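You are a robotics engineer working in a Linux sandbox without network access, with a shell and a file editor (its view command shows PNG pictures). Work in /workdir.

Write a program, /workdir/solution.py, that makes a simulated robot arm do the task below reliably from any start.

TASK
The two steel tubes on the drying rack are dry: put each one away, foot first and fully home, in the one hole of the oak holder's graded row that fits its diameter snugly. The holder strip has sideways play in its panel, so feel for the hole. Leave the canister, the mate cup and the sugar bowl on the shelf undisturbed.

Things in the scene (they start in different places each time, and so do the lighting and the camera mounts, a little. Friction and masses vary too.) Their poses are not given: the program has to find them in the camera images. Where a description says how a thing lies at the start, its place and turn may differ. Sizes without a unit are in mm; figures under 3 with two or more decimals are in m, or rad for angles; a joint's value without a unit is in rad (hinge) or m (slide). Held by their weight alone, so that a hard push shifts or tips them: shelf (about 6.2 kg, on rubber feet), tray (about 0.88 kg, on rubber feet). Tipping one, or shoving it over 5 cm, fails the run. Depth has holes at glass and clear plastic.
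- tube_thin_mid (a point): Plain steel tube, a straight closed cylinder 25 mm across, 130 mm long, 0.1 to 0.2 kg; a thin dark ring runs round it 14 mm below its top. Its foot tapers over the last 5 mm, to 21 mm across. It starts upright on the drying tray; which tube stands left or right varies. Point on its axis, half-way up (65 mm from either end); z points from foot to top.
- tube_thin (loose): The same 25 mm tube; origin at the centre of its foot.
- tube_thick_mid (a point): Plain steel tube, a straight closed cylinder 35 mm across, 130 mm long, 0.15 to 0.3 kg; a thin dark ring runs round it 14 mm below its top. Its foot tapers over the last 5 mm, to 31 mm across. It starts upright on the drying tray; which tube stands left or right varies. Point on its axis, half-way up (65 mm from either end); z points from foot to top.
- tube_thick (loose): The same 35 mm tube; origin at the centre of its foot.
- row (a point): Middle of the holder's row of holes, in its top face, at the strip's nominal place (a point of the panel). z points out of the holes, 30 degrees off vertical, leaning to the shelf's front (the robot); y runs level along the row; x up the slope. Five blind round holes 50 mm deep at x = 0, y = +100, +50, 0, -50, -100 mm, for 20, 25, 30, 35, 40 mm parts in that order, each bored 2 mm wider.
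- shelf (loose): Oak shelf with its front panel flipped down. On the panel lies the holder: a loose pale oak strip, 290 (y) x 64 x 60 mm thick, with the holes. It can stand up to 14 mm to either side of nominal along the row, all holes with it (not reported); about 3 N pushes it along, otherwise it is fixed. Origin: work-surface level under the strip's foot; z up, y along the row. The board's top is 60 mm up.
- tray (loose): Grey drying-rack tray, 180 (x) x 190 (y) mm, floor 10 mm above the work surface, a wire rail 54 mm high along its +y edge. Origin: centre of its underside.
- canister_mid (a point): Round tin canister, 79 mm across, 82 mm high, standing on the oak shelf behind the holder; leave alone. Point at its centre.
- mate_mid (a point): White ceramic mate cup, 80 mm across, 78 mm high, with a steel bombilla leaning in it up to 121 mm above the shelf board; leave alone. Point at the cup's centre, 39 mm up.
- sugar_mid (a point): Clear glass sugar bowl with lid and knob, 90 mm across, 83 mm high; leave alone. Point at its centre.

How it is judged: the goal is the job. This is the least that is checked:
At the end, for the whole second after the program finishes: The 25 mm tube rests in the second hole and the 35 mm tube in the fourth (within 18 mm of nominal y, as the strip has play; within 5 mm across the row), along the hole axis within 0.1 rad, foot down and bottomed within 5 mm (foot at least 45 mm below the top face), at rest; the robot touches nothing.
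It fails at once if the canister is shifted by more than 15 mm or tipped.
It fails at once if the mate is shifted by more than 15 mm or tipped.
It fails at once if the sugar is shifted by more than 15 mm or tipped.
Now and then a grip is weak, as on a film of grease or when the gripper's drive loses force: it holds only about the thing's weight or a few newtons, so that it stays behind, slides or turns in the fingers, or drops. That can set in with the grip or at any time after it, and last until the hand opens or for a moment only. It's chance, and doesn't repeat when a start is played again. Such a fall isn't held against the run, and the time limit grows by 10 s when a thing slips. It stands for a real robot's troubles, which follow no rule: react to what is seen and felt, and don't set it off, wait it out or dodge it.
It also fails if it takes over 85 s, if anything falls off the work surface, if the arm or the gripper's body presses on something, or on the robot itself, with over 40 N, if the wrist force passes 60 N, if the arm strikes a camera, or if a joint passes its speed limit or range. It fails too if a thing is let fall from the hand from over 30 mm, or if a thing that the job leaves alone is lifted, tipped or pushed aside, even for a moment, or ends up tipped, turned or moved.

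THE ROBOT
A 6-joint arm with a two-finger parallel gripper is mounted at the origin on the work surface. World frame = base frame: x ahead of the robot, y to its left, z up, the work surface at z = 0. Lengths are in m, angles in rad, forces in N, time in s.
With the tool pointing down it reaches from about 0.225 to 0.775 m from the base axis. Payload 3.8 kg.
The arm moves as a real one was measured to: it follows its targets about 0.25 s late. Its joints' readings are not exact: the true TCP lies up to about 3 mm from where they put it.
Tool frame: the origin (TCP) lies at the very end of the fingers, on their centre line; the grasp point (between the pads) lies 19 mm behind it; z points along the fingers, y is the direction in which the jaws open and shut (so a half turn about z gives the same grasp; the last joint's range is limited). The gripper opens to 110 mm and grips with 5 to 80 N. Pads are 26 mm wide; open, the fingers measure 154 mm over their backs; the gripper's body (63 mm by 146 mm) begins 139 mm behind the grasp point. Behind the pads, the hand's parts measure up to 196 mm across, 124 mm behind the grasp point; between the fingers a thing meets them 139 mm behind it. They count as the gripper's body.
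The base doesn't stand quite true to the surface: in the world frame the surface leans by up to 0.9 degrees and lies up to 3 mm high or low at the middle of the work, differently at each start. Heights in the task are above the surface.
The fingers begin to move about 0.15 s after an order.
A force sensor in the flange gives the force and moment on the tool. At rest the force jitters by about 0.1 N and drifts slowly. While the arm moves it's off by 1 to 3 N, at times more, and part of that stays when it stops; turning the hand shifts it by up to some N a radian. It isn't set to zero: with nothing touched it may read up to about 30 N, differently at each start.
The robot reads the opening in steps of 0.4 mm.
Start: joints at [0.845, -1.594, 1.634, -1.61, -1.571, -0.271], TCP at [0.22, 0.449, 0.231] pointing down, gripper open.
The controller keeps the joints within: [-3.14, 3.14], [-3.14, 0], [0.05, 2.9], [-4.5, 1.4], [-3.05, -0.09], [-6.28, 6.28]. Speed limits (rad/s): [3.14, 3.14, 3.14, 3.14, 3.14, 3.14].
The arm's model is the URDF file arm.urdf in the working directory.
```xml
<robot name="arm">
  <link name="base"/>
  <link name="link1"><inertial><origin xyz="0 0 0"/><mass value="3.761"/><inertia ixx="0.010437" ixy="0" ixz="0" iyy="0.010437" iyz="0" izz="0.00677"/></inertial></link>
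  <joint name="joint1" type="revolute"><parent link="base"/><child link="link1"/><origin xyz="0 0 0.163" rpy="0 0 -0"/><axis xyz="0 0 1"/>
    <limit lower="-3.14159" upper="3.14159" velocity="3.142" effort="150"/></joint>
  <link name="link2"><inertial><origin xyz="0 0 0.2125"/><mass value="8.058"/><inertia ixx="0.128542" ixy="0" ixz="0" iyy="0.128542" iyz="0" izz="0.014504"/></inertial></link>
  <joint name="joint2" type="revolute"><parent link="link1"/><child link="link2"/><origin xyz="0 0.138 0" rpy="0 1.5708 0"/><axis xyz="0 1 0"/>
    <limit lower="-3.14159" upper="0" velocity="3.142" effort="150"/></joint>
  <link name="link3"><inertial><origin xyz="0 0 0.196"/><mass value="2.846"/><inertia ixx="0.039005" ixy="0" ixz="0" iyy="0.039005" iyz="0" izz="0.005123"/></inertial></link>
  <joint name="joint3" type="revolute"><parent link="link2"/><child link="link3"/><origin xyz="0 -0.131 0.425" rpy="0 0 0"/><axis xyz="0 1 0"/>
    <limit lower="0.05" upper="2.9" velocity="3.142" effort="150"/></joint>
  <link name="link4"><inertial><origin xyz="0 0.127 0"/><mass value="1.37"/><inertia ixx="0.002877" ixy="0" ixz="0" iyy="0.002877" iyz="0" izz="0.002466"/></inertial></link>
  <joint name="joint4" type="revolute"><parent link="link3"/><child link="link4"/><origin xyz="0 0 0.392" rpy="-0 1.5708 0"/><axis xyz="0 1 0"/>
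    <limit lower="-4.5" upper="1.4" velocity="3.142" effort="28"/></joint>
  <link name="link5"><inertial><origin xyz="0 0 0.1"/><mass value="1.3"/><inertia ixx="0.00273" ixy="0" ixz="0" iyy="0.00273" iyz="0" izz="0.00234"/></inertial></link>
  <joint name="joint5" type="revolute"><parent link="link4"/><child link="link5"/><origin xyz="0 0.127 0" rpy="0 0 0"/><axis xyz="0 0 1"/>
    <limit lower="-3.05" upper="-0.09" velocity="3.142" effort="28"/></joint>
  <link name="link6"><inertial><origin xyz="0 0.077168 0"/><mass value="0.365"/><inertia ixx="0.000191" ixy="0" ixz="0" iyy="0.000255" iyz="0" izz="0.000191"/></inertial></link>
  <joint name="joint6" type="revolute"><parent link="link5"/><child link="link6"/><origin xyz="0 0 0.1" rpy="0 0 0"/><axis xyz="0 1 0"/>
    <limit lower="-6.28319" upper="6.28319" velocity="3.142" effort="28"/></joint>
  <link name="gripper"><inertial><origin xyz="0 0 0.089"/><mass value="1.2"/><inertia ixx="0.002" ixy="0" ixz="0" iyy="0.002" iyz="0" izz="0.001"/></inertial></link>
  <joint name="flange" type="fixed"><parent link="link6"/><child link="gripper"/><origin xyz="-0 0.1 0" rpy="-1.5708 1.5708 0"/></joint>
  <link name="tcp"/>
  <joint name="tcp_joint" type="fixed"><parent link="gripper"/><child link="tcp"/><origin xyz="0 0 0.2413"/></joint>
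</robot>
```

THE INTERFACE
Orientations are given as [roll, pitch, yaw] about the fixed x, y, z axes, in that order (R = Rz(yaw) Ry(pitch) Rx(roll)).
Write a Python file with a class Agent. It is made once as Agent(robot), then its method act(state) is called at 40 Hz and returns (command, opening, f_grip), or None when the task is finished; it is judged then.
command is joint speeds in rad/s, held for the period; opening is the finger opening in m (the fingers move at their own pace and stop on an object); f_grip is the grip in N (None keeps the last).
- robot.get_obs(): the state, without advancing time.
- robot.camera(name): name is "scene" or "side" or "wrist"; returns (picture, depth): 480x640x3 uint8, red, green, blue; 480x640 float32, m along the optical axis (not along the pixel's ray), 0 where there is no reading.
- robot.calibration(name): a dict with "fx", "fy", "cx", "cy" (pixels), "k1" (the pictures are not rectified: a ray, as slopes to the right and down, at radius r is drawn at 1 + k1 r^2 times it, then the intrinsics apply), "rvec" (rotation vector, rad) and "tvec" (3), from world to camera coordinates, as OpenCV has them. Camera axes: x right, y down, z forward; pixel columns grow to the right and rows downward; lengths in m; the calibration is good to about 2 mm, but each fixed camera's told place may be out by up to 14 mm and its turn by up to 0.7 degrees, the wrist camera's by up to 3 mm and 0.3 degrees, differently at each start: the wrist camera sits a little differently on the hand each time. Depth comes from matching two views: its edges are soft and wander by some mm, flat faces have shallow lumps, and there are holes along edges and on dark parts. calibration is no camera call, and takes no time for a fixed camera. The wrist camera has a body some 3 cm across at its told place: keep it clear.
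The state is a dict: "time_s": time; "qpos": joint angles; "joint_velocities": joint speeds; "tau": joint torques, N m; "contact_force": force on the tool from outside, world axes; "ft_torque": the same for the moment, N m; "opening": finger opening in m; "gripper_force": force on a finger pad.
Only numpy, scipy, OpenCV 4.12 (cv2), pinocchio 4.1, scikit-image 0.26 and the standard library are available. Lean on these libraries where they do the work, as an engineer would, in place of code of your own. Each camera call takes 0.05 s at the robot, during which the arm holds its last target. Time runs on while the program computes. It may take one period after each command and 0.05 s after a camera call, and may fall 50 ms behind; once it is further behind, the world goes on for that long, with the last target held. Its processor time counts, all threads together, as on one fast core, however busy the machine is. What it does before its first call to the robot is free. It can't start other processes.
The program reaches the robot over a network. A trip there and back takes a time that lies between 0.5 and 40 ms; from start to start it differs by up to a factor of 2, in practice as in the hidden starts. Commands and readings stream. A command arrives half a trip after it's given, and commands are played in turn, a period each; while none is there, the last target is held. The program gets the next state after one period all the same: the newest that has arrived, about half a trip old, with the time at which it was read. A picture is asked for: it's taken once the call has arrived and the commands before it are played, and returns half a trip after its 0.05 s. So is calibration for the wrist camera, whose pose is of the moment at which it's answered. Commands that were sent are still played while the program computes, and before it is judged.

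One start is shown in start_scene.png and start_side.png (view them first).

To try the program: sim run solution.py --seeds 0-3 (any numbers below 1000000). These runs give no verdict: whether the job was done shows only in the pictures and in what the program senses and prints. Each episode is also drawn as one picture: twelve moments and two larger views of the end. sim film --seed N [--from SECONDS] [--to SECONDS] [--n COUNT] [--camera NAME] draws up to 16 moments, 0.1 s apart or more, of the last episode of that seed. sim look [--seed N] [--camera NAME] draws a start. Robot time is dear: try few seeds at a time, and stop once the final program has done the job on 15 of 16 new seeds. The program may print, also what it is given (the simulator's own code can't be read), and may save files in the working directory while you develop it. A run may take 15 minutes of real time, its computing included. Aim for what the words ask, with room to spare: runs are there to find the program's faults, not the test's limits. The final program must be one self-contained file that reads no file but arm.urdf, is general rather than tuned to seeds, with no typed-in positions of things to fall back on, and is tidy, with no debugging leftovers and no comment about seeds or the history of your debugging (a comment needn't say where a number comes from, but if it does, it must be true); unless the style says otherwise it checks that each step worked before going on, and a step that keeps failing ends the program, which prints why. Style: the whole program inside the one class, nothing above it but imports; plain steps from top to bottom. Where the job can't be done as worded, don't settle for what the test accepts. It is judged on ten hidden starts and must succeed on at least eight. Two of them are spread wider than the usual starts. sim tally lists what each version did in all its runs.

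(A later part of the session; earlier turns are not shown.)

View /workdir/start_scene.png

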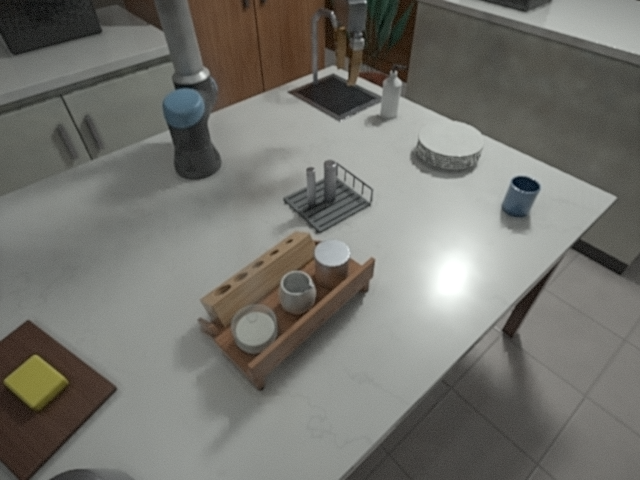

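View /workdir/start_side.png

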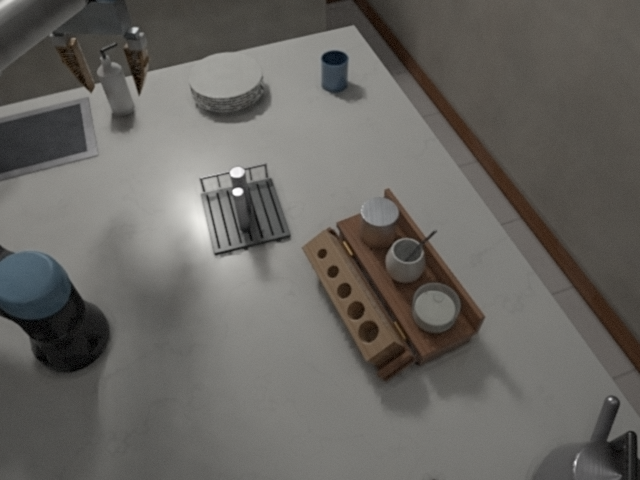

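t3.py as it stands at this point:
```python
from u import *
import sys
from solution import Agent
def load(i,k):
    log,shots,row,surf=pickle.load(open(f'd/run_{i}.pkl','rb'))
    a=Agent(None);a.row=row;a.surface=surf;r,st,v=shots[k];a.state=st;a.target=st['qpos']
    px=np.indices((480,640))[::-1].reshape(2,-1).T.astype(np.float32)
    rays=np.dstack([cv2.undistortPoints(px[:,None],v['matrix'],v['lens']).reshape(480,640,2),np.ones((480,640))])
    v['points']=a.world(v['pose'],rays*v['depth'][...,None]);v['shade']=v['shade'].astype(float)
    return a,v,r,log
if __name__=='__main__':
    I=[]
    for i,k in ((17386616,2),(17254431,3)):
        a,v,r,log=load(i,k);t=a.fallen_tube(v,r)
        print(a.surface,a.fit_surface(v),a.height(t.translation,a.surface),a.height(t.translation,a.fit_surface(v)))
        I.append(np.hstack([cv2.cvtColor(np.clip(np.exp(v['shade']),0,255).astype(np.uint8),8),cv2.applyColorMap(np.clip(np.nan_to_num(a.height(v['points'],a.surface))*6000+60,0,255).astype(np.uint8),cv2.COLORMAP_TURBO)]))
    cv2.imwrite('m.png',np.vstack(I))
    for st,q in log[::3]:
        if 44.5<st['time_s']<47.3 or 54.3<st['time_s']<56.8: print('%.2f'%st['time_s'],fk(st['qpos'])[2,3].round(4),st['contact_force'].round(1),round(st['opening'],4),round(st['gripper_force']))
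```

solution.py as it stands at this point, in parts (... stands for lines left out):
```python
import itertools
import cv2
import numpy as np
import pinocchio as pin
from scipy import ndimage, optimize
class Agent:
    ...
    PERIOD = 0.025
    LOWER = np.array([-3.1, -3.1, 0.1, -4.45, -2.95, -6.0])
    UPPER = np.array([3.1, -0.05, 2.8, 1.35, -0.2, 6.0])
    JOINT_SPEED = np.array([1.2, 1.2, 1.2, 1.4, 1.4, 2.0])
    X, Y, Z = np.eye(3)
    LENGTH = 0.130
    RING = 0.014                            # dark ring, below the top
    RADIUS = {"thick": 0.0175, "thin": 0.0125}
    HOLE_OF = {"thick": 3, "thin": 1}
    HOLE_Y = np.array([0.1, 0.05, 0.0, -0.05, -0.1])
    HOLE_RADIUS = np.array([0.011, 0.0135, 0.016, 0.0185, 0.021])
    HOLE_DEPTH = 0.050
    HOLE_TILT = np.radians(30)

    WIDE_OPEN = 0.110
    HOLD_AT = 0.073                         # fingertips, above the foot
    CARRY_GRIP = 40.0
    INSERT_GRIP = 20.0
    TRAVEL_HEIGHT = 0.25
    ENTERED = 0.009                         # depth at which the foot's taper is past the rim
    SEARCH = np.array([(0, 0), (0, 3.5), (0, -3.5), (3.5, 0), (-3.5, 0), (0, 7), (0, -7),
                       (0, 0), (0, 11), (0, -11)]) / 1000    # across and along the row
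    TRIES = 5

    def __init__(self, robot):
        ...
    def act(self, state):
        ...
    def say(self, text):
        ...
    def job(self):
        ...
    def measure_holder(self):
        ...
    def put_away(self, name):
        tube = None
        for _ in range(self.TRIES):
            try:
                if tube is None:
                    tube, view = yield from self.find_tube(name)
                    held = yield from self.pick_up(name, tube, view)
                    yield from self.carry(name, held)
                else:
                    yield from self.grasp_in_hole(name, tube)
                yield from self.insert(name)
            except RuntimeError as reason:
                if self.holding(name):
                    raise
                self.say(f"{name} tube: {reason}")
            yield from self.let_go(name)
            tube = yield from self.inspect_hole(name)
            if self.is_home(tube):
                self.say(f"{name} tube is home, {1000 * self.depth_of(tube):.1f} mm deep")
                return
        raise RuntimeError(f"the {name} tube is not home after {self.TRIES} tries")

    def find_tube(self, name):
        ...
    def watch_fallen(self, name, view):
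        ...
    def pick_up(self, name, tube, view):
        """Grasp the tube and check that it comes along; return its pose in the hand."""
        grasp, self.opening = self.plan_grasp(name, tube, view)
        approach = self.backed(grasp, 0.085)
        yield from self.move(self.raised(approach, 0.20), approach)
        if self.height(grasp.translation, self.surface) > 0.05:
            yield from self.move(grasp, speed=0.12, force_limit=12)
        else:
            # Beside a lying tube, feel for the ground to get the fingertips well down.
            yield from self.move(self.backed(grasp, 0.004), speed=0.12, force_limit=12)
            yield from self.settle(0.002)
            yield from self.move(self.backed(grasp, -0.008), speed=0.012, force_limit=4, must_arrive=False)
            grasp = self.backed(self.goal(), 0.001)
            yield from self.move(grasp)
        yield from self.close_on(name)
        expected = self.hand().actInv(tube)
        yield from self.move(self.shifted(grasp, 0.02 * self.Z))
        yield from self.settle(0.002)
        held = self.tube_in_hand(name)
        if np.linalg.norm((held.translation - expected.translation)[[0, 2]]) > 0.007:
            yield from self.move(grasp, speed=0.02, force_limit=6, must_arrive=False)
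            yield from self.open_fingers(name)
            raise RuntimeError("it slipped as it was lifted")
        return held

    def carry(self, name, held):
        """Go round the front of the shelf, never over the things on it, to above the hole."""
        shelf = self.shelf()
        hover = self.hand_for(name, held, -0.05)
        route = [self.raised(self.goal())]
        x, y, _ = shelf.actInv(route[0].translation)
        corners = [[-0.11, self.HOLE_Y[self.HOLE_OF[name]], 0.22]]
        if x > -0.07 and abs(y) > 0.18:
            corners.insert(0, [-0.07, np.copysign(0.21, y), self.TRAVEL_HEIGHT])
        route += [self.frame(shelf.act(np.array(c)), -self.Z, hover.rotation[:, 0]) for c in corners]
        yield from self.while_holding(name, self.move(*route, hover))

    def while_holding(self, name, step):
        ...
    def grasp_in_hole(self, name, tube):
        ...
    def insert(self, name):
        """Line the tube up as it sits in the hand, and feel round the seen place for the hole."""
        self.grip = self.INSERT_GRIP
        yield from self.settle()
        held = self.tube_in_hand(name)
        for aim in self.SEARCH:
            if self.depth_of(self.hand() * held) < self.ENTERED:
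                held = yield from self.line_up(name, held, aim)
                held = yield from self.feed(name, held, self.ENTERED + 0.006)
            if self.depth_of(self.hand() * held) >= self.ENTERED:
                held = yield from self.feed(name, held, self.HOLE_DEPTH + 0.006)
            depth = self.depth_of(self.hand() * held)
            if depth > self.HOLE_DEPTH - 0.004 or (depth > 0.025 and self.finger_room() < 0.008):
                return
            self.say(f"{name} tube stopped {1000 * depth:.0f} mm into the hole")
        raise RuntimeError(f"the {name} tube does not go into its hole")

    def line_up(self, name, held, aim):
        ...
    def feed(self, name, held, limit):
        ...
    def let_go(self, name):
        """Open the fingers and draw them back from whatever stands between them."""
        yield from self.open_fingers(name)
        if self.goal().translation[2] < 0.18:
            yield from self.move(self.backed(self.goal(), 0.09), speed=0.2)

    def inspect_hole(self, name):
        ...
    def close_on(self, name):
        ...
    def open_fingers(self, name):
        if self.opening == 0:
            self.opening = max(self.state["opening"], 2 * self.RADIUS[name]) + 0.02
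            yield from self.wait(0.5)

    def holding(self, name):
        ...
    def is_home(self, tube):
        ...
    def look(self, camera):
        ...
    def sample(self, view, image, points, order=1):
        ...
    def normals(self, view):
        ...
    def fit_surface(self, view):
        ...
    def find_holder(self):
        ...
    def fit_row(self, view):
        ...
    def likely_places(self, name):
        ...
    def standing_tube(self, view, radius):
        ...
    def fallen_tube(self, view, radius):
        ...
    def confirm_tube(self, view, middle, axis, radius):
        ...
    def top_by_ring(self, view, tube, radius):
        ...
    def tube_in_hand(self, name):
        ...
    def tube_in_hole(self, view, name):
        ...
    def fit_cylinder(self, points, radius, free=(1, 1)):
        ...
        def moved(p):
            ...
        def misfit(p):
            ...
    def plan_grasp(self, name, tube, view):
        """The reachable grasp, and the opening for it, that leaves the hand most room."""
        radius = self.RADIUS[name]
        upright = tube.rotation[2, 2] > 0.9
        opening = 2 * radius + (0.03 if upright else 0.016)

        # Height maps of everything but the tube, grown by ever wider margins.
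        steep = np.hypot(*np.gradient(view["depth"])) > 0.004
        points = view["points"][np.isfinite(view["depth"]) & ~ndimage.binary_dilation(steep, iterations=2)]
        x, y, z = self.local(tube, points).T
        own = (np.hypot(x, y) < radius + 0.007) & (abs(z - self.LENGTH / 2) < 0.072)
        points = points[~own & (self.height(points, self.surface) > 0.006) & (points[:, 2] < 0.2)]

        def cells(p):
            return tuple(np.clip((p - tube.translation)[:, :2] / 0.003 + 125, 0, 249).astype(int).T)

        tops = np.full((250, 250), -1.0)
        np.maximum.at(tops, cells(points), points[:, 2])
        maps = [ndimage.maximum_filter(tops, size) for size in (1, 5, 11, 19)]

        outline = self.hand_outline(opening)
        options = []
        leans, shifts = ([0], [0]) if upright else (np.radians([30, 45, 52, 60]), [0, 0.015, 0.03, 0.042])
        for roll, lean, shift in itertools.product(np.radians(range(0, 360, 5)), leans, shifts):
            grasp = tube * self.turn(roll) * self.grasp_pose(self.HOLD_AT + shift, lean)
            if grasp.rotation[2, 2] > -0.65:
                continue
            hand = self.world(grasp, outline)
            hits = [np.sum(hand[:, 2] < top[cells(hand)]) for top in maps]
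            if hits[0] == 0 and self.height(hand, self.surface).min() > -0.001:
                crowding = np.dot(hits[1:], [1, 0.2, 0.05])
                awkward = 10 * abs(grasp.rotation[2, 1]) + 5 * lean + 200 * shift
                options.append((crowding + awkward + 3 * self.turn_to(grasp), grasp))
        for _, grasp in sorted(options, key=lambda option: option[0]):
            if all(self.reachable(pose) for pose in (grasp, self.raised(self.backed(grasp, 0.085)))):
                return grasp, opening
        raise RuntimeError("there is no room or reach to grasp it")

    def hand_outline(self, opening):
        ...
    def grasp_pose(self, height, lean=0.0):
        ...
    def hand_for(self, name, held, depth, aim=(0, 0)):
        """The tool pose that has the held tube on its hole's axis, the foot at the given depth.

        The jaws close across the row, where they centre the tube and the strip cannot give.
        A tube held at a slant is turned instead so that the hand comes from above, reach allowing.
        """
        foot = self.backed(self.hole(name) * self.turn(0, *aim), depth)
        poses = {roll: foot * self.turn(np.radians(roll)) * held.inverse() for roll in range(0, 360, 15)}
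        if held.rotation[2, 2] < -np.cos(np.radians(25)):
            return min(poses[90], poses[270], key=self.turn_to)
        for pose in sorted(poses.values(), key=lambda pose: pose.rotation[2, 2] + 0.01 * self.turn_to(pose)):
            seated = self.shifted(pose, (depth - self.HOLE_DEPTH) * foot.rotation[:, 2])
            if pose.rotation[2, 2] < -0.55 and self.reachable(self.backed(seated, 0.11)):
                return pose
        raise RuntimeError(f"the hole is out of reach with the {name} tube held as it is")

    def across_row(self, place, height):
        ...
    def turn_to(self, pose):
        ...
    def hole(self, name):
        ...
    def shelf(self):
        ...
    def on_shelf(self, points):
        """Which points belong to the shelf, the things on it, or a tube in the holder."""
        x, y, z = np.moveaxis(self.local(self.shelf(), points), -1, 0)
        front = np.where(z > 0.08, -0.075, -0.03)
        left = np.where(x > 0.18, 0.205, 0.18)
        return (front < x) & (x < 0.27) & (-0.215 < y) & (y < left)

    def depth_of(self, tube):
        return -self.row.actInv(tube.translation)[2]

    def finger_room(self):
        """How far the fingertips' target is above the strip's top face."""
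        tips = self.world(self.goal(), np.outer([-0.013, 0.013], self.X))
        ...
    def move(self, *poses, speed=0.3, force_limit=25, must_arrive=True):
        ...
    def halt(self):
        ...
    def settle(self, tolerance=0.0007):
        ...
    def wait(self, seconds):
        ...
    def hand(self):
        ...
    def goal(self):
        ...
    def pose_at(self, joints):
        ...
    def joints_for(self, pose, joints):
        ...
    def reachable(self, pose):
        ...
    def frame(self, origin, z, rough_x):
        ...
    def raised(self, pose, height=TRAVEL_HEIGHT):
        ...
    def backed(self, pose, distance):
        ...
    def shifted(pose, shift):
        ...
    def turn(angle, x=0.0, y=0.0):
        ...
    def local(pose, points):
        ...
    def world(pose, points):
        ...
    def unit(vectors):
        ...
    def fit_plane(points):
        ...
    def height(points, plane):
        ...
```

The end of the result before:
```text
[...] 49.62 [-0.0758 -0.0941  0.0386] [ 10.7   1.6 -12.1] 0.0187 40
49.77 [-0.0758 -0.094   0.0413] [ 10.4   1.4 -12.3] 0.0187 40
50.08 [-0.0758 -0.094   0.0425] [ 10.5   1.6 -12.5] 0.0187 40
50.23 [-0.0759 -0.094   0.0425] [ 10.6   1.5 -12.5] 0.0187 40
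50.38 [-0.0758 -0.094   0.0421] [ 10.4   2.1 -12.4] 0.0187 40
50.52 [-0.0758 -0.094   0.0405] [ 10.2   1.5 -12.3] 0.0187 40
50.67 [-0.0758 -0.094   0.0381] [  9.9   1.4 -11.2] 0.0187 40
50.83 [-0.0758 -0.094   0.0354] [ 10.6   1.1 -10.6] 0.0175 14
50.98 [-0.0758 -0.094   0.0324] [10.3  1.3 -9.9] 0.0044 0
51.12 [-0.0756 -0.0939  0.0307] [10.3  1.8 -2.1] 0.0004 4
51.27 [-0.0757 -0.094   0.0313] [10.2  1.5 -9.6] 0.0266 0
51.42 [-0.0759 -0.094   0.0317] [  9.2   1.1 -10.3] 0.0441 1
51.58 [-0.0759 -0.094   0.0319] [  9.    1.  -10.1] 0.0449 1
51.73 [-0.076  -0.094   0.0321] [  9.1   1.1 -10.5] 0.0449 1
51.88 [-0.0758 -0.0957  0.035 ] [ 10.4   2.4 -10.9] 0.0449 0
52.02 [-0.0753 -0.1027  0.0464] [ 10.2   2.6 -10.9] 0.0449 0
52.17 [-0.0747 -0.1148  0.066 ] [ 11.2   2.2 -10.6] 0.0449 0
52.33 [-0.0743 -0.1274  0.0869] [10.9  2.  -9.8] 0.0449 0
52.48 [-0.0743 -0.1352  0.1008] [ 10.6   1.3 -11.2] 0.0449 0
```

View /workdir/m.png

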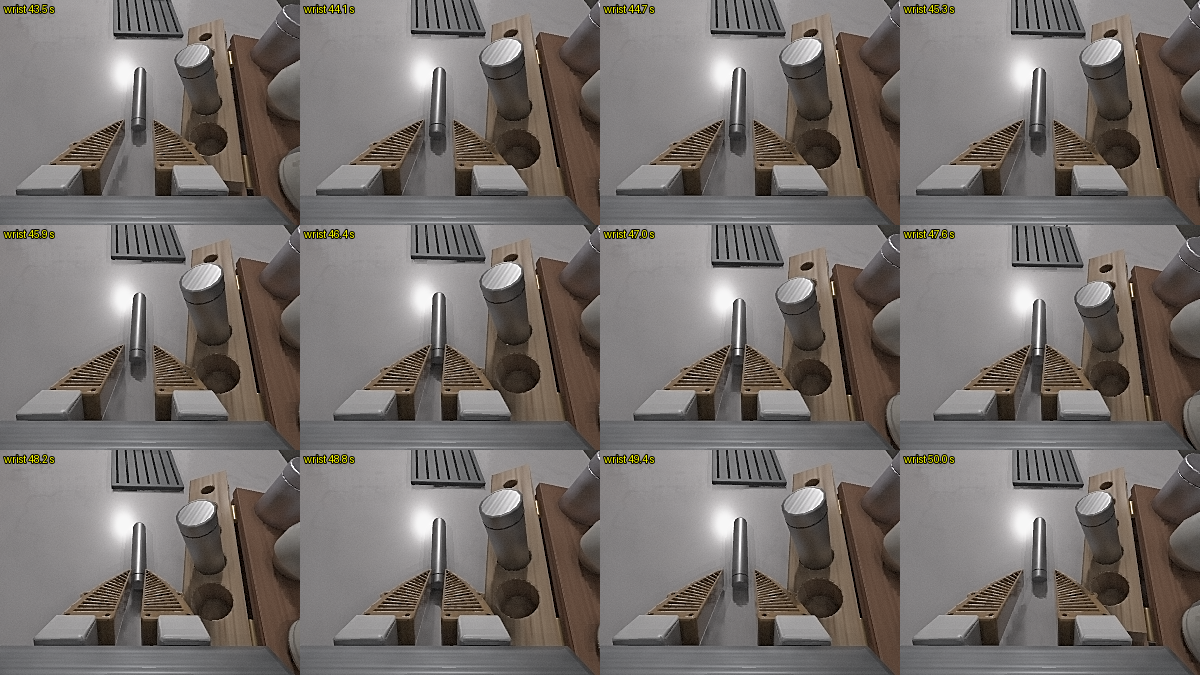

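```bash
cd /workdir; python3 - <<'E'
s=open('solution.py').read()
def rep(a,b):
    global s
    assert s.count(a)==1,a
    s=s.replace(a,b)
rep("(0.03 if upright else 0.016)","(0.03 if upright else 0.011)")
rep("for size in (1, 5, 11, 19)]","for size in (5, 9, 13, 21)]")
rep('''            hand = self.world(grasp, outline)
            hits = [np.sum(hand[:, 2] < top[cells(hand)]) for top in maps]
            if hits[0] == 0 and self.height(hand, self.surface).min() > -0.001:
''','''            hand = self.world(grasp, outline)
            rise = max(0, -self.height(hand, self.surface).min(), (maps[0][cells(hand)] - hand[:, 2]).max())
            if rise < 0.004:
                grasp = self.shifted(grasp, rise * self.Z)
                hits = [np.sum(hand[:, 2] < top[cells(hand)]) for top in maps[1:]]
''')
rep("np.dot(hits[1:], [1, 0.2, 0.05])","np.dot(hits, [1, 0.2, 0.05])")
rep(" + 200 * shift"," + 200 * shift + 1000 * rise")
rep('''        expected = self.hand().actInv(tube)
''','''        gripped_at = tube.actInv(self.hand().translation)[2]
''')
rep('''        if np.linalg.norm((held.translation - expected.translation)[[0, 2]]) > 0.007:
''','''        off_axis, _, held_at = held.inverse().translation
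        if abs(held_at - gripped_at) > 0.008 or abs(off_axis) > 0.01:
''')
rep("2 * self.RADIUS[name]) + 0.02\n","2 * self.RADIUS[name]) + 0.013\n")
rep("self.move(self.backed(self.goal(), 0.09), speed=0.2)","self.move(self.backed(self.goal(), 0.09), speed=0.2, force_limit=35)")
open('solution.py','w').write(s)
E
python3 -c "
from t3 import *
for f in sorted(glob.glob('d/run_*')):
    for k in range(5):
        try:a,v,r,_=load(f[6:-4],k)
        except IndexError:break
        a.surface=a.fit_surface(v);t=a.fallen_tube(v,r)
        if t is None or k%2==0: continue
        try: g,o=a.plan_grasp('thin' if r<.015 else 'thick',t,v);print(f,k,a.shelf().actInv(t.act(.065*a.Z)),t.actInv(g.translation),g.rotation[2])
        except RuntimeError as e: print(f,k,a.shelf().actInv(t.act(.065*a.Z)),e)
"; cat solution.py devtail.py droptail.py > drop.py; (sim run drop.py --seeds 21; sim run drop.py --seeds 33-35) > o.txt; grep -v ' row \|pitch -\?[0-9]\.\|gf\|feed' o.txt
```

```text
d/run_18319436.pkl 1 [-0.0837 -0.056   0.0181] [ 0.0026 -0.0001  0.103 ] [-0.4738 -0.3029 -0.8269]
d/run_18319436.pkl 3 [-0.0633 -0.0522  0.0179] there is no room or reach to grasp it
d/run_18422427.pkl 1 [-0.2958  0.0446  0.01  ] [0.    0.    0.073] [-0.7054  0.0361 -0.7079]
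d/run_18422427.pkl 3 [-0.2986  0.0337  0.0102] [-0.     0.     0.073] [-0.7024 -0.0206 -0.7115]
d/run_18422438.pkl 1 [-0.1162  0.0874  0.0125] [-0.     0.     0.073] [-0.7001 -0.0258 -0.7136]
d/run_18422549.pkl 1 [-0.2672  0.0293  0.0212] [-0.    -0.     0.073] [-0.694   0.0098 -0.7199]
d/run_18422549.pkl 3 [-0.2672  0.0293  0.0213] [-0.     0.     0.073] [-0.696   0.0098 -0.718 ]
d/run_18526900.pkl 1 [-0.111  -0.007   0.0182] [-0.    -0.     0.073] [-0.7074  0.0397 -0.7057]
d/run_18528382.pkl 1 [-0.0963 -0.0093  0.0103] [ 0.0034 -0.      0.073 ] [-0.4696 -0.3499 -0.8106]
seed 21: ran (66.03 s, 2.78 s of it while the program computed)
  peaks (forces smoothed over 0.04 s; joint_speed as a share of its limit): {'wrist_N': 19.85, 'joint_speed': 0.63}
  printed:
      6.2 s     place [0.46 0.26 0.12]
      9.2 s     grasp [495.23 258.55  83.59] z [-0.02 -0.   -1.  ] x [-0.64  0.77  0.01]
     26.9 s  thick tube is home, 49.7 mm deep
     26.9 s     place [0.43 0.29 0.01]
     29.9 s     grasp [434.91 289.91  84.29] z [-0.02 -0.   -1.  ] x [ 0.17  0.98 -0.01]
     33.9 s     TEST drop thin after 2.3
     36.4 s  thin tube: it dropped on the way
     38.4 s     place [ 0.4  -0.13  0.22]
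     40.1 s     fallen None
     40.1 s     place [ 0.39 -0.26  0.03]
     42.0 s     fallen (array([ 402.3 , -216.48,   18.4 ]), array([ 0.05, -1.  , -0.01]))
     42.5 s     fallen (array([ 402.25, -215.97,   17.8 ]), array([ 0.05, -1.  ,  0.  ]))
     42.5 s     grasp [ 407.3  -318.84   21.25] z [ 0.25  0.51 -0.82] x [ 0.2  -0.86 -0.47]
     49.7 s     held [-87.34   0.    48.87] pitch 59.5 inhole [-108.2   -44.4     2.22] op 0.0214
     53.4 s     held [-89.29   0.    50.72] pitch 59.3 inhole [-0.64  0.03 47.3 ] op 0.0222
     54.8 s     held [-89.12   0.    50.47] pitch 59.3 inhole [0.03 0.03 6.56] op 0.0222
     57.5 s     held [-87.94   0.    50.56] pitch 59.0 inhole [ -0.66  -0.03 -13.92] op 0.0222
     60.6 s     held [-87.55   0.    49.32] pitch 59.4 inhole [ -0.43   0.08 -53.51] op 0.0222
     64.5 s  thin tube is home, 49.9 mm deep
     64.5 s  both tubes are home
    id 18918683
seed 21 drawn, picture: /workdir/pics/film_51_21.png
1 run
seed 33: ran (63.04 s, 2.81 s of it while the program computed)
  peaks (forces smoothed over 0.04 s; joint_speed as a share of its limit): {'wrist_N': 20.03, 'joint_speed': 0.63}
  printed:
      5.9 s     place [0.45 0.25 0.13]
      8.5 s     grasp [433.02 264.4   80.88] z [-0.01 -0.   -1.  ] x [-0.71  0.71  0.01]
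     25.9 s  thick tube is home, 49.8 mm deep
     25.9 s     place [0.49 0.24 0.01]
     28.3 s     grasp [488.53 242.63  80.21] z [-0.01 -0.   -1.  ] x [ 0.09  1.   -0.  ]
     32.4 s     TEST drop thin after 1.4
     34.0 s  thin tube: it dropped on the way
     36.2 s     place [0.5  0.08 0.23]
     38.2 s     fallen None
     38.2 s     place [ 0.5  -0.06  0.03]
     40.0 s     fallen (array([498.38,  -4.54,  10.03]), array([ 0.08, -1.  ,  0.  ]))
     40.5 s     fallen (array([498.65,  -3.75,   9.97]), array([ 0.08, -1.  ,  0.  ]))
     40.5 s     grasp [ 508.01 -118.36   14.04] z [ 0.18  0.63 -0.75] x [ 0.25 -0.77 -0.59]
     47.2 s     held [-87.68   0.    71.89] pitch 51.1 inhole [-117.35   -1.45    6.65] op 0.0214
     51.0 s     held [-87.33   0.    72.55] pitch 50.8 inhole [-0.82  0.01 49.77] op 0.0218
     52.5 s     held [-87.49   0.    72.58] pitch 50.8 inhole [-0.06  0.01  6.09] op 0.0218
     55.1 s     held [-86.54   0.    73.79] pitch 50.2 inhole [ -1.62  -0.1  -14.92] op 0.0218
     57.7 s     held [-86.46   0.    73.05] pitch 50.4 inhole [ -1.47   0.04 -50.42] op 0.0218
     61.5 s  thin tube is home, 50.0 mm deep
     61.5 s  both tubes are home
    id 19030633
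seed 34: ran (37.23 s, 2.9 s of it while the program computed)
  peaks (forces smoothed over 0.04 s; joint_speed as a share of its limit): {'wrist_N': 3.53, 'joint_speed': 0.63}
  printed:
      6.3 s     place [0.53 0.15 0.13]
      9.0 s     grasp [572.74 127.87  78.36] z [-0.01  0.   -1.  ] x [-0.09  1.    0.01]
     13.2 s     TEST drop thick after 2.2
     15.7 s  thick tube: it dropped on the way
     17.6 s     place [ 0.43 -0.22  0.23]
     19.4 s     fallen None
     19.4 s     place [ 0.48 -0.36  0.03]
     21.4 s     fallen (array([ 453.72, -298.19,   11.35]), array([ 0.5 , -0.87, -0.01]))
     21.9 s     fallen (array([ 453.62, -298.1 ,   11.26]), array([ 0.49, -0.87, -0.  ]))
     21.9 s  thick tube: there is no room or reach to grasp it
     23.7 s     place [ 0.49 -0.35  0.01]
     25.4 s     fallen (array([ 453.35, -298.06,   11.41]), array([ 0.5 , -0.87, -0.01]))
     25.9 s     fallen (array([ 453.39, -298.37,   11.38]), array([ 0.5 , -0.87, -0.01]))
     25.9 s  thick tube: there is no room or reach to grasp it
     27.7 s     place [ 0.49 -0.35  0.01]
     29.4 s     fallen (array([ 453.17, -298.35,   11.39]), array([ 0.5 , -0.87, -0.01]))
     29.9 s     fallen (array([ 453.01, -298.01,   10.97]), array([ 0.5 , -0.87, -0.  ]))
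     29.9 s  thick tube: there is no room or reach to grasp it
     31.7 s     place [ 0.49 -0.35  0.01]
     33.5 s     fallen (array([ 453.18, -299.24,   11.35]), array([ 0.5 , -0.86, -0.01]))
     34.0 s     fallen (array([ 452.82, -298.61,   11.08]), array([ 0.5 , -0.86, -0.  ]))
     34.0 s  thick tube: there is no room or reach to grasp it
     35.7 s  giving up: the thick tube is not home after 5 tries
    id 19030599
seed 35: ran (70.48 s, 3.67 s of it while the program computed)
  peaks (forces smoothed over 0.04 s; joint_speed as a share of its limit): {'wrist_N': 21.47, 'joint_speed': 0.63}
  printed:
      6.2 s     place [0.44 0.13 0.13]
      8.9 s     grasp [465.65 162.04  82.13] z [-0.    0.01 -1.  ] x [0.77 0.64 0.01]
     13.2 s     TEST drop thick after 1.0
     14.4 s  thick tube: it dropped on the way
     14.9 s     place [0.47 0.12 0.24]
     16.3 s     fallen (array([481.12,  52.37,  14.62]), array([ 0.42, -0.91, -0.  ]))
     16.8 s     fallen (array([480.89,  51.78,  14.45]), array([ 0.43, -0.9 , -0.  ]))
     16.8 s     grasp [512.3  -14.12  14.17] z [-0.03  0.54 -0.84] x [ 0.48 -0.73 -0.49]
     23.5 s     held [-67.03   0.    33.04] pitch 60.1 inhole [-107.5   316.7    10.29] op 0.0322
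     26.8 s     held [-67.19   0.    33.29] pitch 60.1 inhole [-0.24  0.08 49.59] op 0.0326
     28.2 s     held [-67.31   0.    33.41] pitch 60.1 inhole [-0.21  0.1   6.23] op 0.0326
     30.1 s     held [-67.63   0.    33.08] pitch 60.5 inhole [-0.12 -0.1  -3.38] op 0.0326
     30.1 s  thick tube stopped 3 mm into the hole
     31.2 s     held [-67.15   0.    32.98] pitch 60.3 inhole [-0.24  3.42  5.96] op 0.0326
     33.1 s     held [-67.26   0.    32.76] pitch 60.5 inhole [-0.31  3.3  -2.75] op 0.0326
     33.1 s  thick tube stopped 3 mm into the hole
     34.1 s     held [-67.17   0.    32.88] pitch 60.4 inhole [-0.27 -3.06  5.36] op 0.0326
     35.9 s     held [-67.42   0.    33.01] pitch 60.4 inhole [-0.55 -3.57 -3.02] op 0.0326
     35.9 s  thick tube stopped 3 mm into the hole
     37.0 s     held [-68.21   0.    33.52] pitch 60.3 inhole [ 3.19 -0.06  4.57] op 0.0326
     38.8 s     held [-67.58   0.    32.98] pitch 60.5 inhole [ 3.18 -0.1  -3.13] op 0.0326
     38.8 s  thick tube stopped 3 mm into the hole
     40.1 s     held [-67.95   0.    33.37] pitch 60.4 inhole [-3.66  0.05  5.2 ] op 0.0326
     42.7 s     held [-67.67   0.    33.29] pitch 60.3 inhole [ -3.88   0.05 -14.42] op 0.0326
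     45.9 s     held [-67.14   0.    32.56] pitch 60.6 inhole [ -3.71  -0.51 -53.41] op 0.0326
     50.1 s  thick tube is home, 49.1 mm deep
     50.1 s     place [0.41 0.14 0.01]
     52.3 s     grasp [410.28 135.04  82.47] z [-0.    0.01 -1.  ] x [ 0.17 -0.98 -0.01]
     68.9 s  thin tube is home, 49.8 mm deep
     68.9 s  both tubes are home
    id 19030757
seed 33 drawn, picture: /workdir/pics/film_54_33.png
seed 34 drawn, picture: /workdir/pics/film_54_34.png
seed 35 drawn, picture: /workdir/pics/film_54_35.png
3 run
```

```bash
cd /workdir; python3 - <<'E'
s=open('solution.py').read()
def rep(a,b):
    global s
    assert s.count(a)==1,a
    s=s.replace(a,b)
rep('''        leans, shifts = ([0], [0]) if upright else (np.radians([30, 45, 52, 60]), [0, 0.015, 0.03, 0.042])
''','''        leans = [0] if upright else np.radians([30, 45, 52, 60, 90, 120])
        shifts = [0] if upright else [0, 0.015, 0.03, 0.042]
''')
rep('''                options.append((crowding + awkward''','''                awkward += 200 * (lean > self.MOST_LEAN)
                options.append((crowding + awkward''')
rep('''    CARRY_GRIP = 40.0
''','''    MOST_LEAN = np.radians(70)              # of the tool off the tube's axis, for inserting
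    CARRY_GRIP = 40.0
''')
rep('''                    yield from self.carry(name, held)
''','''                    if self.lean_of(held) > self.MOST_LEAN:
                        yield from self.lay_down(name, held)
                        raise RuntimeError("it had to be laid in the open for a better grasp")
                    yield from self.carry(name, held)
''')
rep('''    def carry(self''','''    def lay_down(self, name, held):
        """Put the tube on the work surface, in front of the holder and parallel to it."""
        self.last_seen[name] = spot = self.shelf().act(-0.16 * self.X)
        spot[2] += self.RADIUS[name] - self.height(spot, self.surface)
        along = self.row.rotation[:, 1]
        poses = [self.frame(spot - self.LENGTH / 2 * axis, axis, side) * held.inverse()
                 for axis in (along, -along) for side in (self.Z, -self.Z)]
        pose = min((pose for pose in poses if pose.rotation[2, 2] < 0), key=self.turn_to)
        above = self.shifted(pose, 0.008 * self.Z)
        yield from self.move(self.raised(self.goal(), 0.21), self.raised(pose, 0.21), above)
        yield from self.settle(0.002)
        yield from self.move(self.shifted(pose, -0.004 * self.Z), speed=0.012, force_limit=4, must_arrive=False)
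        yield from self.open_fingers(name)

    def carry(self''')
rep("if held.rotation[2, 2] < -np.cos(np.radians(25)):","if not self.slanted(held):")
rep('''    def depth_of(self''','''    def lean_of(self, held):
        return np.arccos(np.clip(-held.rotation[2, 2], -1, 1))

    def slanted(self, held):
        return self.lean_of(held) > np.radians(25)

    def depth_of(self''')
rep('''        for aim in self.SEARCH:
''','''        # Search first in the direction in which the jaws do not centre the tube.
        for aim in self.SEARCH[:, ::-1] if self.slanted(held) else self.SEARCH:
''')
open('solution.py','w').write(s)
E
rm d/run_*; cat solution.py devtail.py droptail.py > drop.py; sim run drop.py --seeds 34-35 > o.txt; grep -v ' row \|pitch -\?[0-9]\.\|gf\|feed' o.txt; sed -n 1,330p solution.py; awk 'length>110' solution.py
```

```text
seed 34: ran (63.84 s, 3.22 s of it while the program computed)
  peaks (forces smoothed over 0.04 s; joint_speed as a share of its limit): {'wrist_N': 21.18, 'joint_speed': 0.63}
  printed:
      6.2 s     place [0.53 0.15 0.13]
      8.9 s     grasp [572.82 127.72  78.28] z [-0.01  0.01 -1.  ] x [-0.09  1.    0.01]
     13.1 s     TEST drop thick after 2.2
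     15.5 s  thick tube: it dropped on the way
     17.5 s     place [ 0.43 -0.22  0.23]
     19.3 s     fallen None
     19.3 s     place [ 0.47 -0.35  0.03]
     21.2 s     fallen (array([ 455.29, -286.33,   11.26]), array([ 0.32, -0.95, -0.  ]))
     21.7 s     fallen (array([ 455.73, -286.3 ,   11.17]), array([ 0.31, -0.95, -0.  ]))
     21.7 s     grasp [ 491.86 -395.48   14.14] z [ 0.22  0.6  -0.77] x [ 0.49 -0.75 -0.44]
     28.7 s     held [-93.77   0.    66.46] pitch 54.7 inhole [-93.18   0.38 -12.17] op 0.0294
     32.3 s     held [-94.46   0.    66.16] pitch 55.0 inhole [ 0.56  0.1  49.47] op 0.0310
     33.8 s     held [-94.74   0.    66.22] pitch 55.1 inhole [-0.03  0.1   6.07] op 0.0310
     36.4 s     held [-93.65   0.    67.49] pitch 54.3 inhole [ -1.75   0.09 -14.58] op 0.0310
     39.0 s     held [-93.49   0.    66.8 ] pitch 54.6 inhole [ -1.84  -0.19 -50.67] op 0.0310
     42.9 s  thick tube is home, 48.9 mm deep
     42.9 s     place [0.48 0.18 0.01]
     45.2 s     grasp [483.29 183.83  79.58] z [-0.  0. -1.] x [ 0.09 -1.   -0.  ]
     62.3 s  thin tube is home, 49.3 mm deep
     62.3 s  both tubes are home
    id 19175145
seed 35: ran (64.5 s, 3.43 s of it while the program computed)
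  peaks (forces smoothed over 0.04 s; joint_speed as a share of its limit): {'wrist_N': 18.05, 'joint_speed': 0.63}
  printed:
      6.2 s     place [0.44 0.13 0.13]
      8.7 s     grasp [465.85 161.96  82.07] z [-0.    0.01 -1.  ] x [-1.   -0.09  0.  ]
     14.9 s     TEST drop thick after 1.0
     16.1 s  thick tube: it dropped on the way
     16.6 s     place [0.48 0.11 0.24]
     17.9 s     fallen (array([426.1 ,  -0.76,  15.35]), array([ 0.67, -0.74, -0.01]))
     18.4 s     fallen (array([405.46, -19.69,  14.57]), array([ 0.67, -0.74, -0.  ]))
     18.9 s     fallen (array([388.77, -34.32,  14.57]), array([ 0.68, -0.74, -0.01]))
     19.4 s     fallen (array([375.69, -45.42,  14.73]), array([ 0.67, -0.74, -0.01]))
     19.9 s     fallen (array([366.11, -55.36,  14.96]), array([ 0.67, -0.74, -0.01]))
     20.4 s     fallen (array([371.44, -49.51,  14.51]), array([ 0.68, -0.73, -0.01]))
     20.9 s     fallen (array([370.07, -51.09,  14.76]), array([ 0.67, -0.74, -0.01]))
     21.3 s     fallen (array([369.02, -52.86,  14.56]), array([ 0.67, -0.74, -0.01]))
     21.8 s     fallen (array([369.04, -51.61,  14.5 ]), array([ 0.67, -0.74, -0.01]))
     21.8 s     grasp [ 418.21 -105.56   13.82] z [-0.5   0.51 -0.7 ] x [ 0.45 -0.54 -0.71]
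     29.6 s     held [-49.27   0.    50.96] pitch 44.7 inhole [-223.41  234.87   69.61] op 0.0298
     33.0 s     held [-49.46   0.    51.18] pitch 44.8 inhole [-0.15  0.09 49.65] op 0.0314
     34.5 s     held [-49.33   0.    51.18] pitch 44.7 inhole [-0.25  0.09  6.34] op 0.0314
     37.3 s     held [-47.46   0.    52.76] pitch 43.0 inhole [ -2.92   0.2  -14.94] op 0.0314
     39.9 s     held [-46.53   0.    53.33] pitch 42.2 inhole [ -5.06   0.01 -50.13] op 0.0314
     43.7 s  thick tube is home, 49.2 mm deep
     43.7 s     place [0.41 0.14 0.01]
     46.2 s     grasp [412.47 137.6   82.13] z [-0.    0.01 -1.  ] x [-0.17  0.98  0.01]
     62.9 s  thin tube is home, 49.8 mm deep
     62.9 s  both tubes are home
    id 19175233
seed 34 drawn, picture: /workdir/pics/film_56_34.png
seed 35 drawn, picture: /workdir/pics/film_56_35.png
2 run
import itertools

import cv2
import numpy as np
import pinocchio as pin
from scipy import ndimage, optimize


class Agent:
    """Puts the two steel tubes from the drying tray into their holes in the oak holder.

    The steps are generators that yield one joint target per period; `job` lists them.
    A step that cannot be completed raises RuntimeError. Poses are pinocchio SE3s.
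    A tube's pose has its origin at the foot and z towards the top.
    """

    PERIOD = 0.025
    LOWER = np.array([-3.1, -3.1, 0.1, -4.45, -2.95, -6.0])
    UPPER = np.array([3.1, -0.05, 2.8, 1.35, -0.2, 6.0])
    JOINT_SPEED = np.array([1.2, 1.2, 1.2, 1.4, 1.4, 2.0])
    X, Y, Z = np.eye(3)

    LENGTH = 0.130
    RING = 0.014                            # dark ring, below the top
    RADIUS = {"thick": 0.0175, "thin": 0.0125}
    HOLE_OF = {"thick": 3, "thin": 1}
    HOLE_Y = np.array([0.1, 0.05, 0.0, -0.05, -0.1])
    HOLE_RADIUS = np.array([0.011, 0.0135, 0.016, 0.0185, 0.021])
    HOLE_DEPTH = 0.050
    HOLE_TILT = np.radians(30)

    WIDE_OPEN = 0.110
    HOLD_AT = 0.073                         # fingertips, above the foot
    MOST_LEAN = np.radians(70)              # of the tool off the tube's axis, for inserting
    CARRY_GRIP = 40.0
    INSERT_GRIP = 20.0
    TRAVEL_HEIGHT = 0.25
    ENTERED = 0.009                         # depth at which the foot's taper is past the rim
    SEARCH = np.array([(0, 0), (0, 3.5), (0, -3.5), (3.5, 0), (-3.5, 0), (0, 7), (0, -7),
                       (0, 0), (0, 11), (0, -11)]) / 1000    # across and along the row
    TRIES = 5

    def __init__(self, robot):
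        cv2.setNumThreads(1)
        self.robot = robot
        self.model = pin.buildModelFromUrdf("arm.urdf")
        self.data = self.model.createData()
        self.tcp = self.model.getFrameId("tcp")
        self.rays = {}                      # per camera: each pixel's ray
        self.first_depth = {}               # per fixed camera: depth at the start
        self.camera_error = np.zeros(3)     # wrist camera's true minus told place, tool frame
        self.surface = np.zeros(3)          # work surface: z = a x + b y + c
        self.row = None                     # middle of the holes where the strip now stands
        self.last_seen = {}                 # per tube: where to look for it first
        self.state = None
        self.target = None
        self.opening = self.WIDE_OPEN
        self.grip = self.CARRY_GRIP
        self.steps = self.job()

    def act(self, state):
        self.state = state
        if self.target is None:
            self.target = np.array(state["qpos"])
        try:
            target = next(self.steps)
        except StopIteration:
            return None
        except RuntimeError as reason:
            self.say(f"giving up: {reason}")
            return None
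        speeds = (target - self.target) / self.PERIOD
        self.target = target
        return speeds, self.opening, self.grip

    def say(self, text):
        print(f"{self.state['time_s']:5.1f} s  {text}")

    # ------------------------------------------------------------------ the job

    def job(self):
        self.find_holder()
        yield from self.measure_holder()
        for name in self.RADIUS:
            yield from self.put_away(name)
        view = self.look("wrist")
        for name in self.RADIUS:
            if not self.is_home(self.tube_in_hole(view, name)):
                raise RuntimeError(f"the {name} tube is not seen at home in the last check")
        self.say("both tubes are home")

    def measure_holder(self):
        """See the row twice, half a turn apart: the wrist camera's mounting error changes sign."""
        first, second = self.across_row(self.row, 0.10)
        yield from self.move(self.raised(first), first, speed=0.4)
        rows = []
        for pose in (first, second):
            yield from self.move(pose)
            yield from self.settle()
            rows.append(self.fit_row(self.look("wrist")))
        if any(row is None for row in rows):
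            raise RuntimeError("the wrist camera cannot make out the row of holes")
        self.row = pin.SE3.Interpolate(*rows, 0.5)
        self.camera_error = second.rotation.T @ (self.row.translation - rows[1].translation)
        self.surface = self.fit_surface(self.look("wrist"))

    def put_away(self, name):
        tube = None
        for _ in range(self.TRIES):
            try:
                if tube is None:
                    tube, view = yield from self.find_tube(name)
                    held = yield from self.pick_up(name, tube, view)
                    if self.lean_of(held) > self.MOST_LEAN:
                        yield from self.lay_down(name, held)
                        raise RuntimeError("it had to be laid in the open for a better grasp")
                    yield from self.carry(name, held)
                else:
                    yield from self.grasp_in_hole(name, tube)
                yield from self.insert(name)
            except RuntimeError as reason:
                if self.holding(name):
                    raise
                self.say(f"{name} tube: {reason}")
            yield from self.let_go(name)
            tube = yield from self.inspect_hole(name)
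            if self.is_home(tube):
                self.say(f"{name} tube is home, {1000 * self.depth_of(tube):.1f} mm deep")
                return
        raise RuntimeError(f"the {name} tube is not home after {self.TRIES} tries")

    def find_tube(self, name):
        """Hold the wrist camera over each likely place until it shows the tube."""
        for place in self.likely_places(name):
            heading = self.unit(self.goal().rotation[:, 0] * [1, 1, 0])
            spot = place * [1, 1, 0] + 0.08 * heading
            spot = self.unit(spot) * np.clip(np.linalg.norm(spot), 0.27, 0.75)
            pose = self.frame(spot + 0.22 * self.Z, -self.Z, heading)
            yield from self.move(self.raised(self.goal(), 0.22), pose, speed=0.4)
            yield from self.settle()
            view = self.look("wrist")
            self.surface = self.fit_surface(view)
            for other, radius in self.RADIUS.items():
                if (standing := self.standing_tube(view, radius)) is not None:
                    self.last_seen[other] = standing.translation.copy()
            tube = self.standing_tube(view, self.RADIUS[name])
            if tube is None and self.last_seen:
                tube, view = yield from self.watch_fallen(name, view)
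            if tube is not None:
                return tube, view
        # On the next search the fingers will hide other places.
        yield from self.move(self.goal() * self.turn(np.copysign(np.pi / 2, -self.target[5])))
        raise RuntimeError("it is nowhere to be seen")

    def watch_fallen(self, name, view):
        """The fallen tube once it has stopped rolling (or None), and the picture that shows it."""
        tube = self.fallen_tube(view, self.RADIUS[name])
        for _ in range(10):
            if tube is None:
                break
            self.last_seen[name] = tube.act(self.LENGTH / 2 * self.Z)
            yield from self.wait(0.3)
            view = self.look("wrist")
            before, tube = tube, self.fallen_tube(view, self.RADIUS[name])
            if tube is not None and (abs(before.actInv(tube.translation)) < [0.001, 0.001, 0.004]).all():
                return tube, view
        return None, view

    def pick_up(self, name, tube, view):
        """Grasp the tube and check that it comes along; return its pose in the hand."""
        grasp, self.opening = self.plan_grasp(name, tube, view)
        approach = self.backed(grasp, 0.085)
        yield from self.move(self.raised(approach, 0.20), approach)
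        if self.height(grasp.translation, self.surface) > 0.05:
            yield from self.move(grasp, speed=0.12, force_limit=12)
        else:
            # Beside a lying tube, feel for the ground to get the fingertips well down.
            yield from self.move(self.backed(grasp, 0.004), speed=0.12, force_limit=12)
            yield from self.settle(0.002)
            yield from self.move(self.backed(grasp, -0.008), speed=0.012, force_limit=4, must_arrive=False)
            grasp = self.backed(self.goal(), 0.001)
            yield from self.move(grasp)
        yield from self.close_on(name)
        gripped_at = tube.actInv(self.hand().translation)[2]
        yield from self.move(self.shifted(grasp, 0.02 * self.Z))
        yield from self.settle(0.002)
        held = self.tube_in_hand(name)
        off_axis, _, held_at = held.inverse().translation
        if abs(held_at - gripped_at) > 0.008 or abs(off_axis) > 0.01:
            yield from self.move(grasp, speed=0.02, force_limit=6, must_arrive=False)
            yield from self.open_fingers(name)
            raise RuntimeError("it slipped as it was lifted")
        return held

    def lay_down(self, name, held):
        """Put the tube on the work surface, in front of the holder and parallel to it."""
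        self.last_seen[name] = spot = self.shelf().act(-0.16 * self.X)
        spot[2] += self.RADIUS[name] - self.height(spot, self.surface)
        along = self.row.rotation[:, 1]
        poses = [self.frame(spot - self.LENGTH / 2 * axis, axis, side) * held.inverse()
                 for axis in (along, -along) for side in (self.Z, -self.Z)]
        pose = min((pose for pose in poses if pose.rotation[2, 2] < 0), key=self.turn_to)
        above = self.shifted(pose, 0.008 * self.Z)
        yield from self.move(self.raised(self.goal(), 0.21), self.raised(pose, 0.21), above)
        yield from self.settle(0.002)
        yield from self.move(self.shifted(pose, -0.004 * self.Z), speed=0.012, force_limit=4, must_arrive=False)
        yield from self.open_fingers(name)

    def carry(self, name, held):
        """Go round the front of the shelf, never over the things on it, to above the hole."""
        shelf = self.shelf()
        hover = self.hand_for(name, held, -0.05)
        route = [self.raised(self.goal())]
        x, y, _ = shelf.actInv(route[0].translation)
        corners = [[-0.11, self.HOLE_Y[self.HOLE_OF[name]], 0.22]]
        if x > -0.07 and abs(y) > 0.18:
            corners.insert(0, [-0.07, np.copysign(0.21, y), self.TRAVEL_HEIGHT])
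        route += [self.frame(shelf.act(np.array(c)), -self.Z, hover.rotation[:, 0]) for c in corners]
        yield from self.while_holding(name, self.move(*route, hover))

    def while_holding(self, name, step):
        for target in step:
            self.last_seen[name] = self.hand().translation.copy()
            if not self.holding(name):
                raise RuntimeError("it dropped on the way")
            yield target

    def grasp_in_hole(self, name, tube):
        """Take hold again of a tube that stands in its hole but is not fully home."""
        self.opening = 2 * self.RADIUS[name] + 0.025
        grasp = self.across_row(tube, self.HOLD_AT + 0.015)[0]
        yield from self.move(self.backed(grasp, 0.06), grasp, speed=0.1, force_limit=12)
        yield from self.close_on(name)

    def insert(self, name):
        """Line the tube up as it sits in the hand, and feel round the seen place for the hole."""
        self.grip = self.INSERT_GRIP
        yield from self.settle()
        held = self.tube_in_hand(name)
        # Search first in the direction in which the jaws do not centre the tube.
        for aim in self.SEARCH[:, ::-1] if self.slanted(held) else self.SEARCH:
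            if self.depth_of(self.hand() * held) < self.ENTERED:
                held = yield from self.line_up(name, held, aim)
                held = yield from self.feed(name, held, self.ENTERED + 0.006)
            if self.depth_of(self.hand() * held) >= self.ENTERED:
                held = yield from self.feed(name, held, self.HOLE_DEPTH + 0.006)
            depth = self.depth_of(self.hand() * held)
            if depth > self.HOLE_DEPTH - 0.004 or (depth > 0.025 and self.finger_room() < 0.008):
                return
            self.say(f"{name} tube stopped {1000 * depth:.0f} mm into the hole")
        raise RuntimeError(f"the {name} tube does not go into its hole")

    def line_up(self, name, held, aim):
        """Bring the foot to just above the hole, once more if the tube has moved in the hand."""
        for _ in range(2):
            start = self.hand_for(name, held, -0.006, aim)
            yield from self.while_holding(name, self.move(start, speed=0.08, force_limit=10, must_arrive=False))
            yield from self.settle()
            before, held = held, self.tube_in_hand(name)
            if abs(before.actInv(held.translation)[0]) < 0.0015:
                break
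        return held

    def feed(self, name, held, limit):
        """Push along the hole, giving way to side forces, to a depth limit or until blocked."""
        axes = self.row.rotation
        readings = []
        for target in self.wait(0.15):
            readings.append(self.state["contact_force"])
            yield target
        zero = np.mean(readings, axis=0)
        force = np.zeros(3)
        pose = self.goal()
        for _ in self.wait(10.0):
            force += 0.5 * ((self.state["contact_force"] - zero) @ axes - force)
            depth = self.depth_of(pose * held)
            blocked = force[2] > 9 or np.linalg.norm(force) > 25
            if blocked or not self.holding(name):
                yield from self.halt()
                eased = self.shifted(self.goal(), 0.0007 * axes[:, 2])
                yield self.joints_for(eased, self.target)
                break
            if depth > limit or self.finger_room() < 0.005:
                break
            side = force[:2] - np.clip(force[:2], -2.5, 2.5)
            speed = 0.030 if 0.012 < depth < self.HOLE_DEPTH - 0.006 else 0.010
            speed /= 1 + np.linalg.norm(side) / 3
            velocity = np.append(np.clip(0.0005 * side, -0.005, 0.005), -speed)
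            pose = self.shifted(pose, axes @ velocity * self.PERIOD)
            yield self.joints_for(pose, self.target)
        yield from self.settle()
        return self.tube_in_hand(name)

    def let_go(self, name):
        """Open the fingers and draw them back from whatever stands between them."""
        yield from self.open_fingers(name)
        if self.goal().translation[2] < 0.18:
            yield from self.move(self.backed(self.goal(), 0.09), speed=0.2, force_limit=35)

    def inspect_hole(self, name):
        """If the hand is near the hole, update the strip's place and return the tube in it."""
        self.opening = self.WIDE_OPEN
        pose = self.across_row(self.hole(name), 0.11)[0]
        distance = np.linalg.norm(pose.translation - self.goal().translation)
        if distance > 0.15 or self.goal().translation[2] < 0.13:
            return None
        detour = [self.raised(self.goal(), 0.21), self.raised(pose, 0.21)] if distance > 0.03 else []
        yield from self.move(*detour, pose)
        yield from self.settle()
        view = self.look("wrist")
        if (row := self.fit_row(view)) is not None:
            self.row = self.shifted(self.row, self.row.rotation[:, 1] * self.row.actInv(row.translation)[1])
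        return self.tube_in_hole(view, name)

    def close_on(self, name):
        yield from self.settle()
        self.opening, self.grip = 0.0, self.CARRY_GRIP
        yield from self.wait(0.6)
        if not self.holding(name):
            raise RuntimeError("the fingers did not close on it")

    def open_fingers(self, name):
        if self.opening == 0:
            self.opening = max(self.state["opening"], 2 * self.RADIUS[name]) + 0.013
            yield from self.wait(0.5)

    def holding(self, name):
        """Whether the fingers are shut on the tube; the pads give by several millimetres."""
        return self.opening == 0 and -0.012 < self.state["opening"] - 2 * self.RADIUS[name] < 0.004

        yield from self.move(self.shifted(pose, -0.004 * self.Z), speed=0.012, force_limit=4, must_arrive=False)
            yield from self.while_holding(name, self.move(start, speed=0.08, force_limit=10, must_arrive=False))
                    skin = inside & (z < top + self.LENGTH) & ((abs(centres - centre) < 0.0015) | (z < top + 0.003))
```

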